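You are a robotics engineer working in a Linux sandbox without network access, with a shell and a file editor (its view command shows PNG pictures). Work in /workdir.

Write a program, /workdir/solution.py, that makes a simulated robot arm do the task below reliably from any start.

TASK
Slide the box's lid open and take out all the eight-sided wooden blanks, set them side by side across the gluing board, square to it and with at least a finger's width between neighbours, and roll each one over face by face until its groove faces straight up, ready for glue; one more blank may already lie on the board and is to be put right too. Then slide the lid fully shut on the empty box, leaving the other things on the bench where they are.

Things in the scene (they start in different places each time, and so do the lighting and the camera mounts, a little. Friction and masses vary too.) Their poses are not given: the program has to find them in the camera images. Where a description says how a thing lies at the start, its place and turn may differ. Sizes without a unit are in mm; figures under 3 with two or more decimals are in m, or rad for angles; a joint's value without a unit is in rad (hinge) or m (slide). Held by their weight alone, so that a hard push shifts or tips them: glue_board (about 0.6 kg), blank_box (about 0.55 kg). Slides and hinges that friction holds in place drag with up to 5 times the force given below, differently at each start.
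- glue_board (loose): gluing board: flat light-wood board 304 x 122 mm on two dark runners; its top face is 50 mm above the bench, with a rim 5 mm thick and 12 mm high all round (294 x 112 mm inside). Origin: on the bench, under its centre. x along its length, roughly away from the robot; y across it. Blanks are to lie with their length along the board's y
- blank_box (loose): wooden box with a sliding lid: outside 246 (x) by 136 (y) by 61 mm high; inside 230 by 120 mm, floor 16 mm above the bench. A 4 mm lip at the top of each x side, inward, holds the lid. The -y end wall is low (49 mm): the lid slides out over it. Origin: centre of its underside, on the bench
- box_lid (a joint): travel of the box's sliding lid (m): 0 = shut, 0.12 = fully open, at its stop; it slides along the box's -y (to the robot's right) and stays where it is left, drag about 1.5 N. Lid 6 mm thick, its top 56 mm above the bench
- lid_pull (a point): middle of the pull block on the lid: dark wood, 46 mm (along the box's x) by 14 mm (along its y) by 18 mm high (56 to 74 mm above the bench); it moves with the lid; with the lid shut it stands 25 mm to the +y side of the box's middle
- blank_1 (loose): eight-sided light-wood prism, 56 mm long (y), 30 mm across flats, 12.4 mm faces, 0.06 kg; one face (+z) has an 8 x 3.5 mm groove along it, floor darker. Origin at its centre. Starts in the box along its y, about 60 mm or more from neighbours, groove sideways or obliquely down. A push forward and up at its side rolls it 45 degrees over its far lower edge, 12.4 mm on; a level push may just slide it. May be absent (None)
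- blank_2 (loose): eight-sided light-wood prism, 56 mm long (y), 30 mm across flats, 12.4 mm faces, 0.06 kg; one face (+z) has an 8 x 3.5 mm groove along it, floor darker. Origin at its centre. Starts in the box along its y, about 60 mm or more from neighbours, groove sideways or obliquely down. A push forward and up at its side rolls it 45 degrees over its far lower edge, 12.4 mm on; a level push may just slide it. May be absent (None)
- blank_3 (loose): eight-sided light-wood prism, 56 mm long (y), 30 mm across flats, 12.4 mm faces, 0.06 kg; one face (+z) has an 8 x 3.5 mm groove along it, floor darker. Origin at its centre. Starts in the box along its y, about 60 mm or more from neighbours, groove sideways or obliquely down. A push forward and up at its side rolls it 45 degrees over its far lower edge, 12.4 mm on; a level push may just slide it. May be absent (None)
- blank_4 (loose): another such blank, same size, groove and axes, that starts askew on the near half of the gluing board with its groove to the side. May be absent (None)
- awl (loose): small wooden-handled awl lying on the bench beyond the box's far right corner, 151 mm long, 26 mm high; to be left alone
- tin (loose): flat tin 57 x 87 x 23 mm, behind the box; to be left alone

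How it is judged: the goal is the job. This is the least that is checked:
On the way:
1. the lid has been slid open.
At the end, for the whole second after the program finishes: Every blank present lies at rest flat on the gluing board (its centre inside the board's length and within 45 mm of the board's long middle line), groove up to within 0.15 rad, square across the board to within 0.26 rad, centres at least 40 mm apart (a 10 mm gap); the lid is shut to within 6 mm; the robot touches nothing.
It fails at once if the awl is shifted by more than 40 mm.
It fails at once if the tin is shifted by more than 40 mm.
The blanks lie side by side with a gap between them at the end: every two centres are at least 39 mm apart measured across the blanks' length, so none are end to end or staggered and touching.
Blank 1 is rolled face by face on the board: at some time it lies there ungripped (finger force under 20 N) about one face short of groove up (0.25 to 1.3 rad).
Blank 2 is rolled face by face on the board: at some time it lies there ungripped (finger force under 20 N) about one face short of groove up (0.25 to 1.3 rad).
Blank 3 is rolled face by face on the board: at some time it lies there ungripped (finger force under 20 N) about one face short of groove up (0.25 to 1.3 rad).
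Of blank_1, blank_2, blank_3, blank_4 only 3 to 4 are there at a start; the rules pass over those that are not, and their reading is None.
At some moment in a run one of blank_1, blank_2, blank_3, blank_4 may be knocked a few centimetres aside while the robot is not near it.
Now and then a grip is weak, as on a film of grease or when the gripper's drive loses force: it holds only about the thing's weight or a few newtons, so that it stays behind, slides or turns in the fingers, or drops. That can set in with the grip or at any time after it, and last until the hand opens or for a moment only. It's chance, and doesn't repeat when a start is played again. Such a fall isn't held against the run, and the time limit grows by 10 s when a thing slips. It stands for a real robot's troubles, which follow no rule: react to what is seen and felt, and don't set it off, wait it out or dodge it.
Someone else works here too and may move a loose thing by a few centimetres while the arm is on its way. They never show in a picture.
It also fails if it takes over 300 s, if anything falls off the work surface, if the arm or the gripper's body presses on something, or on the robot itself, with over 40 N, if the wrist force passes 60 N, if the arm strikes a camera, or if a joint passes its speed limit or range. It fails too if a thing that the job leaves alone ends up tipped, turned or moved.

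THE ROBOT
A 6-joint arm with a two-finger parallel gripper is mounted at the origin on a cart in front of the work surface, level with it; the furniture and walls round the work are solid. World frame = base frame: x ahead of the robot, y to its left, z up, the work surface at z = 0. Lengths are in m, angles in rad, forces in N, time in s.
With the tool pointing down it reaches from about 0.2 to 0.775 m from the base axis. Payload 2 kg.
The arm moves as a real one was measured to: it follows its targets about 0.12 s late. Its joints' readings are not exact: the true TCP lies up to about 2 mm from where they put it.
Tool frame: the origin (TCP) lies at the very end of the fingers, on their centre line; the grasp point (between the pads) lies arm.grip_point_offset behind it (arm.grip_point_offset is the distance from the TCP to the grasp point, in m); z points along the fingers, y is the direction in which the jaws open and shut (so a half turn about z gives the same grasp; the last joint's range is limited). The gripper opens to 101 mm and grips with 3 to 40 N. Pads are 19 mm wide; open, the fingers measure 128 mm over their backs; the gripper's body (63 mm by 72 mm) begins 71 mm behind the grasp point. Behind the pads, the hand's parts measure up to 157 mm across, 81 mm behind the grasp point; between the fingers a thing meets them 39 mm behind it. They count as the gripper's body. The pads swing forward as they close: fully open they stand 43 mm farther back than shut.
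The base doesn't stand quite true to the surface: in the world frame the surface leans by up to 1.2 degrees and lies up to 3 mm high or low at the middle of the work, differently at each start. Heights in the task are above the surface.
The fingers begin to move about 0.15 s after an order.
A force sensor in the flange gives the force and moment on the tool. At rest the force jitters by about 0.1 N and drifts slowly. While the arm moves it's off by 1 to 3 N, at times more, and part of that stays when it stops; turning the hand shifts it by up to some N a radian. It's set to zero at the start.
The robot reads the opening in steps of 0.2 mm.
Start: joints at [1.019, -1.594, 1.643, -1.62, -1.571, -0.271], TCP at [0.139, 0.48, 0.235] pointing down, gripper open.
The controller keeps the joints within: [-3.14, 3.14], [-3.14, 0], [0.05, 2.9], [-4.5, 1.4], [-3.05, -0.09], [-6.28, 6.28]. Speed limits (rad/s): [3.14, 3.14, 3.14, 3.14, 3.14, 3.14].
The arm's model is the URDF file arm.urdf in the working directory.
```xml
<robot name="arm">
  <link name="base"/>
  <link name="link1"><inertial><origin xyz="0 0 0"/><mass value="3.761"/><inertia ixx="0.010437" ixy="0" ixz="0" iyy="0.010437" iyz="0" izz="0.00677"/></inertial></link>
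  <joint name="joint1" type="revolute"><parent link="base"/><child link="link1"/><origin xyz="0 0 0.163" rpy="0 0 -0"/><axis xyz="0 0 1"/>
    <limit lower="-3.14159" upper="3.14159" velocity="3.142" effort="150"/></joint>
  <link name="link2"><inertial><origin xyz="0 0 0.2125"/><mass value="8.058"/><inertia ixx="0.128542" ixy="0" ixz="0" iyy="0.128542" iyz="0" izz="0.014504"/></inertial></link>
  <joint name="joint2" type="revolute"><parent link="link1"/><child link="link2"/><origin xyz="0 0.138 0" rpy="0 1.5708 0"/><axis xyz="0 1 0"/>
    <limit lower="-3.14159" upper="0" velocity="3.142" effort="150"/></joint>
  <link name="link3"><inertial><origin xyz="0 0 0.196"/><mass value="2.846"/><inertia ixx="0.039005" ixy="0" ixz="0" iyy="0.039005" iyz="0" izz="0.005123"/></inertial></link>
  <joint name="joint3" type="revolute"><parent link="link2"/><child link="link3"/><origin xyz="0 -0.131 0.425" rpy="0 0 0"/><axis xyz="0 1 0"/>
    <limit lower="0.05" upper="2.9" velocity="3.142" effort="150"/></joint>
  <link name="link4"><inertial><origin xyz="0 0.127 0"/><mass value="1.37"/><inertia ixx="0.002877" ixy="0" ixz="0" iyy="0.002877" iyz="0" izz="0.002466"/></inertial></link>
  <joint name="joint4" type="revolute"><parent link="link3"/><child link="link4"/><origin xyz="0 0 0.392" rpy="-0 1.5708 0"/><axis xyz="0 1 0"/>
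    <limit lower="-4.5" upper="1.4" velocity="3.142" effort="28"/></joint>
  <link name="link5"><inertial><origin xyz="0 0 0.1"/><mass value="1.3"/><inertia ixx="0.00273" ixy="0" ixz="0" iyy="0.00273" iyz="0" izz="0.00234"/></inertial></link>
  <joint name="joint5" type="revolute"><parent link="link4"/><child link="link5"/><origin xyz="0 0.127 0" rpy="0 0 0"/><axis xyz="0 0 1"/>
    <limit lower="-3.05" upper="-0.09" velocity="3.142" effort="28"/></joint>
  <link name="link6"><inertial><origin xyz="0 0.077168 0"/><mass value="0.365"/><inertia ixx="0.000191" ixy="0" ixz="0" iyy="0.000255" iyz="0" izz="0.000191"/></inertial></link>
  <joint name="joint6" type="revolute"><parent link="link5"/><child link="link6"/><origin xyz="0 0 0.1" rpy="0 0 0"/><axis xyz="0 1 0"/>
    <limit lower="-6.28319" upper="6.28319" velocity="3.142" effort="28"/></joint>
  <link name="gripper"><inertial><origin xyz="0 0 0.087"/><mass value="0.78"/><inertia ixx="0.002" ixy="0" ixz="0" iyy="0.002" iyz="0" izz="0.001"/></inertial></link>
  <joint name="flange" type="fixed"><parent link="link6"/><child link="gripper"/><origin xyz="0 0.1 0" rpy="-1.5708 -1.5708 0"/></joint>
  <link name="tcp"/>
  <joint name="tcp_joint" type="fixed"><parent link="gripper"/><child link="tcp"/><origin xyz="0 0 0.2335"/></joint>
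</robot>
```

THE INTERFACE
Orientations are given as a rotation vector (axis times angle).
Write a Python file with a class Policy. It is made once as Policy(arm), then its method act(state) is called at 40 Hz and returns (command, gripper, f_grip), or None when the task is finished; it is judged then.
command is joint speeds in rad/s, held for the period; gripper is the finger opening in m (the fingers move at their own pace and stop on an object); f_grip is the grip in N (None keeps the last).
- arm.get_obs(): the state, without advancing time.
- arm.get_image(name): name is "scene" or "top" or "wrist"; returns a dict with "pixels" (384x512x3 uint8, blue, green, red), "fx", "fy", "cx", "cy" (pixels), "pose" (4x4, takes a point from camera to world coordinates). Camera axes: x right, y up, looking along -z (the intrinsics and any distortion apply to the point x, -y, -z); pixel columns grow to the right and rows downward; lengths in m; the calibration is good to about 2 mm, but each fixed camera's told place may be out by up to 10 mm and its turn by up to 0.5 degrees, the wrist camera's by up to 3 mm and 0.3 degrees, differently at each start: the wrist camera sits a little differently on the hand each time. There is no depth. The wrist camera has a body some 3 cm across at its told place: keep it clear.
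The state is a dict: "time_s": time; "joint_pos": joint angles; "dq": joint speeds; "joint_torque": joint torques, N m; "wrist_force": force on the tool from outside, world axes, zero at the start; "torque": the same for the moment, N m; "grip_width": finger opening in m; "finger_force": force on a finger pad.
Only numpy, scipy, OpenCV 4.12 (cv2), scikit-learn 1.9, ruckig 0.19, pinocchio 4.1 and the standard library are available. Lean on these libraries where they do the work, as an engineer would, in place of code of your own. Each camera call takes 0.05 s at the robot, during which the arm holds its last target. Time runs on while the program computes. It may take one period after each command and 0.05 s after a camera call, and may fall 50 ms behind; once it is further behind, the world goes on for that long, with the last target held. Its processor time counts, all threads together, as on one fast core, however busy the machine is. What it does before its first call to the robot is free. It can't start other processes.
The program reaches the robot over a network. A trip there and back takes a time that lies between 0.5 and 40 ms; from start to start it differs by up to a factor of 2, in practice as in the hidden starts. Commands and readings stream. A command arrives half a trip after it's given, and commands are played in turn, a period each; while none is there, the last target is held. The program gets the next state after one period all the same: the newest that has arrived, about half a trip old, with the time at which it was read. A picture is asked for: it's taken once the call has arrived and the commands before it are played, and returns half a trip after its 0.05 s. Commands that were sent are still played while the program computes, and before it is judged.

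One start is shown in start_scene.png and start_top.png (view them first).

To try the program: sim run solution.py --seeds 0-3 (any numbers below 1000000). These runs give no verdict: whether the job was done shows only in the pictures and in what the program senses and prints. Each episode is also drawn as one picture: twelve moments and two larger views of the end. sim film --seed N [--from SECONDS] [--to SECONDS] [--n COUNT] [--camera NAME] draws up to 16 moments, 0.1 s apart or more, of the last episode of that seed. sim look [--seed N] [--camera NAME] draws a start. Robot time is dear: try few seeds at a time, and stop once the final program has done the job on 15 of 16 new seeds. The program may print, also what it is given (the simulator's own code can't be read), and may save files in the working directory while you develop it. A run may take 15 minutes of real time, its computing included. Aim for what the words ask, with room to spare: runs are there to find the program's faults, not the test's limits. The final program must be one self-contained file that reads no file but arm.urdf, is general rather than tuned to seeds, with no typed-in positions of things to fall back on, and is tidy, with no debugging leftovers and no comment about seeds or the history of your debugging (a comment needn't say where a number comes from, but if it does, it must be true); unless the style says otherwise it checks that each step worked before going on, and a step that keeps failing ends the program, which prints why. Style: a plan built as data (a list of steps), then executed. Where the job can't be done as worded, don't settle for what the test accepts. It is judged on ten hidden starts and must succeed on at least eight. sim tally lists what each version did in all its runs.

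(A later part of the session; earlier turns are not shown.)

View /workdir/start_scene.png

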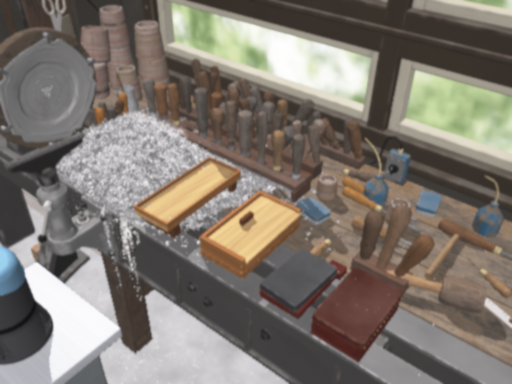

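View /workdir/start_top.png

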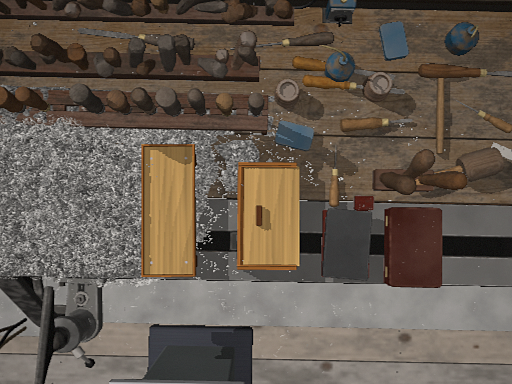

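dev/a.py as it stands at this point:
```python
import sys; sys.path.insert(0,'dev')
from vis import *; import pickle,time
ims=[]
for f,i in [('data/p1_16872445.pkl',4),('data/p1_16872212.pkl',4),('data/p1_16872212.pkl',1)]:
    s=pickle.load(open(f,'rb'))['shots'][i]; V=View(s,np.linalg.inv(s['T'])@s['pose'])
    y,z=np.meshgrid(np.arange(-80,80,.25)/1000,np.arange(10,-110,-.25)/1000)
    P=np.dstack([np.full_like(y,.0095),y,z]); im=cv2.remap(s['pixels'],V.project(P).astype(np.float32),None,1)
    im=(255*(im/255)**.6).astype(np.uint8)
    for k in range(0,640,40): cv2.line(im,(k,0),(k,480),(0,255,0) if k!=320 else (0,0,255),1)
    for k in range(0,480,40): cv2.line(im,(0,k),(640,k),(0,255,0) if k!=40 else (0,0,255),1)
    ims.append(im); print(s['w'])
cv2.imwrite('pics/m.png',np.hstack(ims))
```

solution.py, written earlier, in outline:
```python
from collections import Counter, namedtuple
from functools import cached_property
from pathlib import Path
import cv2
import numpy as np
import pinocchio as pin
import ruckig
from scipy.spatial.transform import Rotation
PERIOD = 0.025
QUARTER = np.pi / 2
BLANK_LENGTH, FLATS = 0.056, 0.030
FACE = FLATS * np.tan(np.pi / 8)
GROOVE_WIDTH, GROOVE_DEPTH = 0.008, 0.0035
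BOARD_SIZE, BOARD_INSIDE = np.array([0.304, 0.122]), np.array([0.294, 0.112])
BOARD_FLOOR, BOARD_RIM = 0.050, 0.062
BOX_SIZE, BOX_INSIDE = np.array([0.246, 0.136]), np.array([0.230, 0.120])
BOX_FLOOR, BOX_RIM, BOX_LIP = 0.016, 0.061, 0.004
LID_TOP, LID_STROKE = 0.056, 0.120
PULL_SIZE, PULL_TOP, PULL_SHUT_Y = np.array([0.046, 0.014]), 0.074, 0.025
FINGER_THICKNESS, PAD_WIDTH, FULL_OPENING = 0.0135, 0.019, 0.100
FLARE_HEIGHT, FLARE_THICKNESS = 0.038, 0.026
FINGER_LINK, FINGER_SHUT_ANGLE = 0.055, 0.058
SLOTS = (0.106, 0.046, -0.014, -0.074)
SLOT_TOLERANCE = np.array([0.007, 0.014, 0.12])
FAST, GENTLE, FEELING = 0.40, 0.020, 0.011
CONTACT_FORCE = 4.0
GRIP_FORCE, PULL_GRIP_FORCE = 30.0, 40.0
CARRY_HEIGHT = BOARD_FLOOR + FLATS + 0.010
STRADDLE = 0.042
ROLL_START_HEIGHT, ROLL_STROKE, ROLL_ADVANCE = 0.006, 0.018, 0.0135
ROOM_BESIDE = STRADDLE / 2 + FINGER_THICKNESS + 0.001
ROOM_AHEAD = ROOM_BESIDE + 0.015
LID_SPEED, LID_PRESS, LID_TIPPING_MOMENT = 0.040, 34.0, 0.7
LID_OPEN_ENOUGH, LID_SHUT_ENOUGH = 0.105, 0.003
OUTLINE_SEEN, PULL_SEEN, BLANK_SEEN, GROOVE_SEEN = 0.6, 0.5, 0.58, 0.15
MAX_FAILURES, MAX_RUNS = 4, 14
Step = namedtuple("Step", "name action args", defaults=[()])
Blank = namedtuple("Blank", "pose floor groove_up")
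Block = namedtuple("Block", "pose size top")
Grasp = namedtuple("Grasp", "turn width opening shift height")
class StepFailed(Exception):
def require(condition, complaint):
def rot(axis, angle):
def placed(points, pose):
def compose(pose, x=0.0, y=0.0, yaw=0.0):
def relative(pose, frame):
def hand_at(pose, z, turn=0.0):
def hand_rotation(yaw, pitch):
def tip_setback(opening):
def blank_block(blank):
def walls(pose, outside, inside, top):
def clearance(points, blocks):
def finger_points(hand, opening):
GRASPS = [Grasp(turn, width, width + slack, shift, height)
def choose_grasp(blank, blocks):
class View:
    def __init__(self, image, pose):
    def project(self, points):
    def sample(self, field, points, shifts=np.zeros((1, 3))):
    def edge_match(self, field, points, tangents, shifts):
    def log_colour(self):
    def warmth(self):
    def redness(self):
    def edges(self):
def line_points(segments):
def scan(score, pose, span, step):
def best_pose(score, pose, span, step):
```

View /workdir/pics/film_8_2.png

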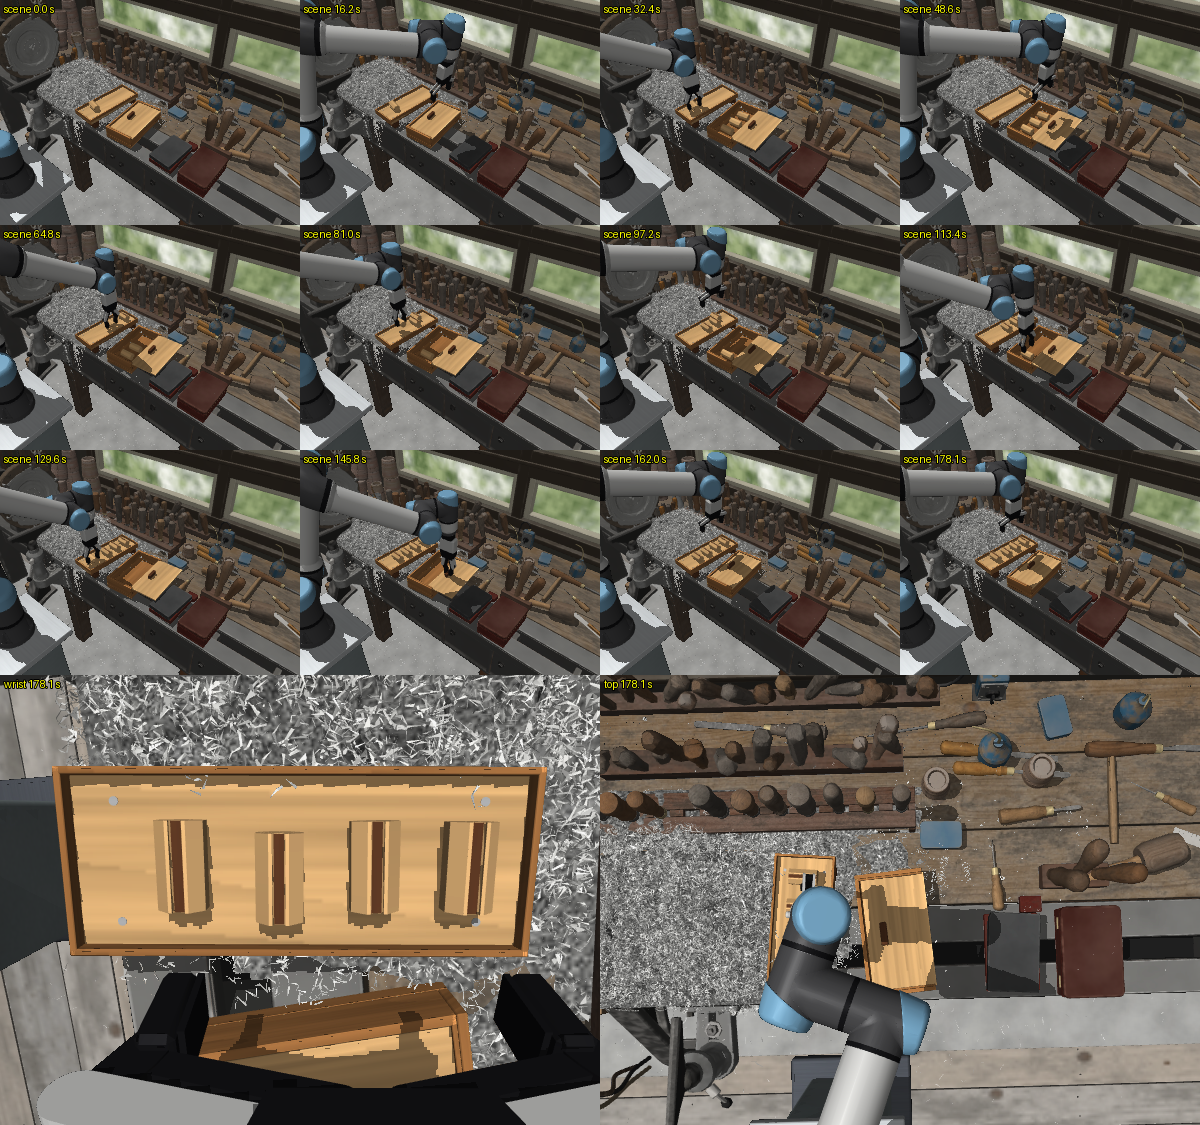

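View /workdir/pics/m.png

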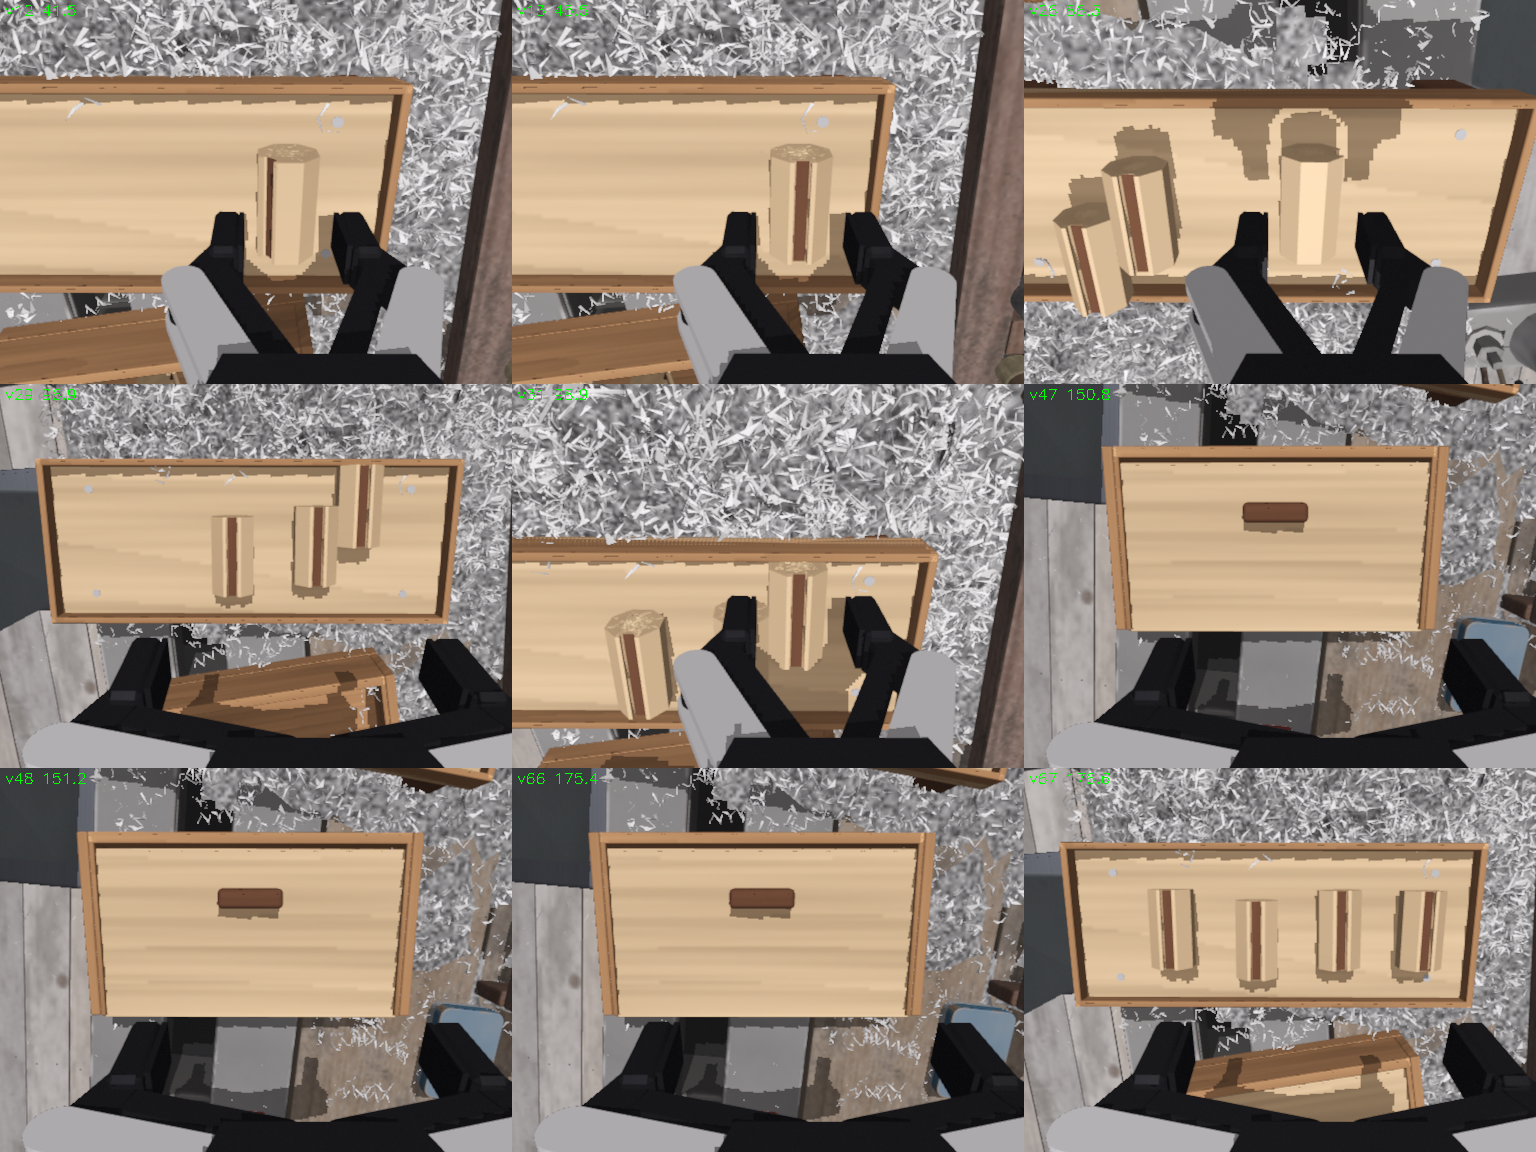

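```bash
cd /workdir; cat > dev/a.py <<'E'
import sys; sys.path.insert(0,'.')
from solution import *; import pickle
np.set_printoptions(precision=4,suppress=True,linewidth=200)
D=pickle.load(open('data/r_17918611.pkl','rb')); L=np.array(D['log'])
for a,b in ((19,24),(143.5,149.5)): print(L[(L[:,0]>a)&(L[:,0]<b)][::6][:,[0,2,3,7,8,9,10,11,12,13]])
ims=[]
for i in (3,5,47):
    im,P,t=D['views'][i]; V=View(im,P); X,m=find_tray(V,BOX_FIXED_OUTLINE,np.array([.53,-.155,.08]),(.03,.03,.1)); print(X,m)
    for z in (.074,.061):
        x,y=np.meshgrid(np.arange(-40,130,.25)/1000,np.arange(80,-120,-.25)/1000)
        o=cv2.remap(im['pixels'],V.project(placed(np.dstack([x,y,0*x+z]),X)).astype(np.float32),None,1)
        for yy in (68,60,32,18,-68,-88,-102): cv2.line(o,(0,(80-yy)*4),(680,(80-yy)*4),(0,255,0),1)
        ims.append(o[:,:330] if z>.07 else o[:,380:])
cv2.imwrite('pics/m.png',np.hstack(ims))
E
python3 dev/a.py
```

View /workdir/pics/m.png

```text
[[ 19.0167  -0.1322   0.058   -0.1322   0.0583  -2.0258  -0.9196  -0.2436   0.036    0.    ]
 [ 19.1667  -0.1322   0.058   -0.1322   0.058   -2.196   -1.2231   0.4594   0.036    0.    ]
 [ 19.3167  -0.1322   0.058   -0.1322   0.058   -1.8884  -0.9204   0.4365   0.036    0.    ]
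 [ 19.4667  -0.1322   0.058   -0.1322   0.058   -1.8924  -1.0221   0.3985   0.036    0.    ]
 [ 19.6167  -0.1322   0.058   -0.1322   0.058   -2.3738  -1.1113  -0.0232   0.0214   0.    ]
 [ 19.7667  -0.1322   0.0574  -0.1322   0.0584  -3.611    0.82     7.9644   0.0122  34.7719]
 [ 19.9167  -0.1322   0.0567  -0.1323   0.0582  -7.3498   1.8551  17.9944   0.0122  36.1709]
 [ 20.0667  -0.1322   0.0562  -0.1324   0.0581  -8.6855   2.538   25.4067   0.0122  37.1338]
 [ 20.2167  -0.1382   0.056   -0.1338   0.058   -9.6742   3.5877  28.6651   0.0122  37.6357]
 [ 20.3667  -0.1442   0.0558  -0.1392   0.058  -10.7425   3.0126  30.9791   0.0122  37.9679]
 [ 20.5167  -0.1501   0.0557  -0.1453   0.0579 -11.2502   2.9438  32.1379   0.0122  38.1355]
 [ 20.6667  -0.1561   0.0557  -0.1513   0.0579 -10.5004   3.3935  33.4849   0.0122  38.2318]
 [ 20.8167  -0.1621   0.0557  -0.1573   0.0579 -11.6838   3.4454  33.9818   0.0122  38.2716]
 [ 20.9667  -0.1681   0.0556  -0.1633   0.0579 -10.5831   2.5572  34.0726   0.0122  38.277 ]
 [ 21.1167  -0.174    0.0556  -0.1693   0.0579 -11.3288   3.1476  34.1303   0.0122  38.2671]
 [ 21.2667  -0.18     0.0556  -0.1753   0.0579 -11.3928   3.5203  33.4332   0.0122  38.2579]
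 [ 21.4167  -0.186    0.0556  -0.1813   0.0579 -10.5992   3.4547  33.5045   0.0122  38.2615]
 [ 21.5667  -0.192    0.0556  -0.1873   0.0579 -11.1097   2.6097  33.4693   0.0122  38.273 ]
 [ 21.7167  -0.1979   0.0556  -0.1933   0.0579 -11.5641   2.4306  34.8298   0.0122  38.2803]
 [ 21.8667  -0.2039   0.0555  -0.1993   0.0579 -10.2165   2.1034  33.7646   0.0122  38.2504]
 [ 22.0167  -0.2099   0.0555  -0.2053   0.0579  -9.9332   2.0235  33.7005   0.0122  38.2438]
 [ 22.1667  -0.2159   0.0555  -0.2113   0.0579 -10.8668   2.8982  34.1211   0.0122  38.2373]
 [ 22.3167  -0.2218   0.0555  -0.2173   0.0579 -10.2522   3.0586  33.2802   0.0122  38.2168]
 [ 22.4667  -0.2278   0.0554  -0.2232   0.0579 -10.1436   2.5424  32.5536   0.0122  38.1755]
 [ 22.6167  -0.2338   0.0554  -0.2292   0.0578  -9.3689   2.2966  32.6089   0.0122  38.0803]
 [ 22.7667  -0.2398   0.0553  -0.2351   0.0577  -9.5644   2.2939  30.9512   0.0122  37.9892]
 [ 22.9167  -0.2453   0.0552  -0.241    0.0575  -7.9206   2.5233  29.263    0.0122  37.9739]
 [ 23.0667  -0.2453   0.0552  -0.2452   0.0573  -7.2746   2.5839  27.6618   0.0122  37.97  ]
 [ 23.2167  -0.2453   0.0564  -0.2457   0.0573  -6.7028   2.692   27.2389   0.0122  37.9513]
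 [ 23.3667  -0.2453   0.0575  -0.2451   0.058   -1.5802   4.2686  12.2537   0.0122  35.351 ]
 [ 23.5167  -0.2453   0.0575  -0.2451   0.0581  -1.9863  -1.9311   0.9552   0.0146   0.    ]
 [ 23.6667  -0.2453   0.0578  -0.2452   0.0575  -2.1964  -1.007    0.2945   0.0298   0.    ]
 [ 23.8167  -0.2453   0.0706  -0.2451   0.059   -1.8809  -1.4354  -0.2096   0.03     0.    ]
 [ 23.9667  -0.2453   0.0883  -0.2452   0.0733  -3.2747  -2.536   -1.1495   0.03     0.    ]]
[[143.525   -0.2467   0.0608  -0.2467   0.0635  -2.0983  -1.2366   0.2998   0.036    0.    ]
 [143.675   -0.2467   0.0581  -0.2467   0.0605  -2.1435  -0.8642   0.4464   0.036    0.    ]
 [143.825   -0.2467   0.058   -0.2467   0.0583  -2.0193  -0.9501   0.0833   0.036    0.    ]
 [143.975   -0.2467   0.058   -0.2467   0.058   -1.8402  -1.2632   0.0025   0.036    0.    ]
 [144.125   -0.2467   0.058   -0.2467   0.058   -1.7896  -1.1189  -0.0974   0.036    0.    ]
 [144.275   -0.2467   0.058   -0.2467   0.058   -1.7063  -0.8912   0.0457   0.036    0.    ]
 [144.425   -0.2467   0.058   -0.2467   0.058   -1.7001  -1.4149  -0.2186   0.0214   0.    ]
 [144.575   -0.2467   0.0574  -0.2467   0.0584  -3.3553   0.9281   6.7844   0.0122  35.3501]
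 [144.725   -0.2467   0.0566  -0.247    0.0581  -5.9905   0.0065  13.092    0.0122  36.2679]
 [144.875   -0.2467   0.0561  -0.2473   0.0578  -7.9321  -0.0179  18.8361   0.0122  37.1515]
 [145.025   -0.2467   0.0557  -0.2475   0.0577  -8.3841  -0.5021  22.1868   0.0122  37.7276]
 [145.175   -0.2437   0.0554  -0.2475   0.0576  -9.213   -1.7831  25.5644   0.0122  38.292 ]
 [145.325   -0.2378   0.0552  -0.245    0.058   -7.3731  -7.6898  26.9184   0.0122  38.1057]
 [145.475   -0.2318   0.0551  -0.2394   0.058   -7.9054  -8.6884  31.624    0.0122  38.655 ]
 [145.625   -0.2258   0.055   -0.2336   0.0581  -8.6514  -8.6581  33.4538   0.0122  38.8916]
 [145.775   -0.2198   0.055   -0.2276   0.0581  -8.7943  -8.2935  33.8625   0.0122  38.9595]
 [145.925   -0.2138   0.055   -0.2216   0.0581  -8.915   -7.6206  33.6347   0.0122  38.9987]
 [146.075   -0.2079   0.055   -0.2156   0.0581  -9.0912  -7.3588  34.5015   0.0122  39.0283]
 [146.225   -0.2019   0.0551  -0.2096   0.0581  -8.7152  -7.8357  34.3729   0.0122  39.0408]
 [146.375   -0.1959   0.0551  -0.2036   0.0581  -9.0043  -7.9095  34.5984   0.0122  39.0409]
 [146.525   -0.1899   0.0551  -0.1976   0.0581  -9.5295  -8.2497  34.3845   0.0122  39.0385]
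 [146.675   -0.184    0.0551  -0.1916   0.0581  -9.8212  -7.6037  34.4753   0.0122  39.0584]
 [146.825   -0.178    0.0551  -0.1856   0.0581  -9.3785  -8.1463  34.8002   0.0122  39.07  ]
 [146.975   -0.172    0.0551  -0.1796   0.0581  -9.6843  -8.2933  34.8429   0.0122  39.0734]
 [147.125   -0.166    0.0552  -0.1736   0.0581  -8.9841  -7.7658  34.3269   0.0122  39.07  ]
 [147.275   -0.16     0.0552  -0.1676   0.0581  -9.7426  -7.8858  34.9339   0.0122  39.0778]
 [147.425   -0.1541   0.0552  -0.1616   0.0581  -9.1999  -6.8154  34.1755   0.0122  39.0735]
 [147.575   -0.1481   0.0552  -0.1556   0.0581  -9.3523  -7.5913  34.4185   0.0122  39.0962]
 [147.725   -0.1421   0.0552  -0.1496   0.0581  -9.2295  -7.6377  33.8924   0.0122  39.0906]
 [147.875   -0.1361   0.0553  -0.1436   0.0581  -9.2764  -7.6481  34.4412   0.0122  39.0931]
 [148.025   -0.1302   0.0553  -0.1376   0.0581  -9.4301  -8.1426  34.7947   0.0122  39.0707]
 [148.175   -0.1287   0.0553  -0.1321   0.0581  -9.2859  -7.6303  33.8414   0.0122  39.041 ]
 [148.325   -0.1287   0.0556  -0.1308   0.0581  -9.814   -7.5277  34.3446   0.0122  39.0453]
 [148.475   -0.1287   0.0575  -0.1303   0.0584  -1.7951  -6.5868  16.5154   0.0122  36.6518]
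 [148.625   -0.1287   0.0575  -0.1295   0.0585  -0.2383  -4.2894   8.398    0.0122  35.6139]
 [148.775   -0.1287   0.0575  -0.1287   0.0575  -2.0214  -1.1867   0.1191   0.0268   0.    ]
 [148.925   -0.1287   0.064   -0.1286   0.0578  -1.9496  -1.2524  -0.4958   0.03     0.    ]
 [149.075   -0.1287   0.0842  -0.1286   0.0671  -0.7883   0.1473  -1.9322   0.03     0.    ]
 [149.225   -0.1287   0.09    -0.1288   0.0846  -2.1307  -1.4364   0.3049   0.03     0.    ]
 [149.375   -0.1294   0.0913  -0.1288   0.0897  -1.7578  -1.1035  -0.6098   0.03     0.    ]]
[ 0.5318 -0.1523  0.09  ] 0.9901208
[ 0.5327 -0.1568  0.09  ] 0.99469435
[ 0.5335 -0.1552  0.089 ] 0.9898496
```

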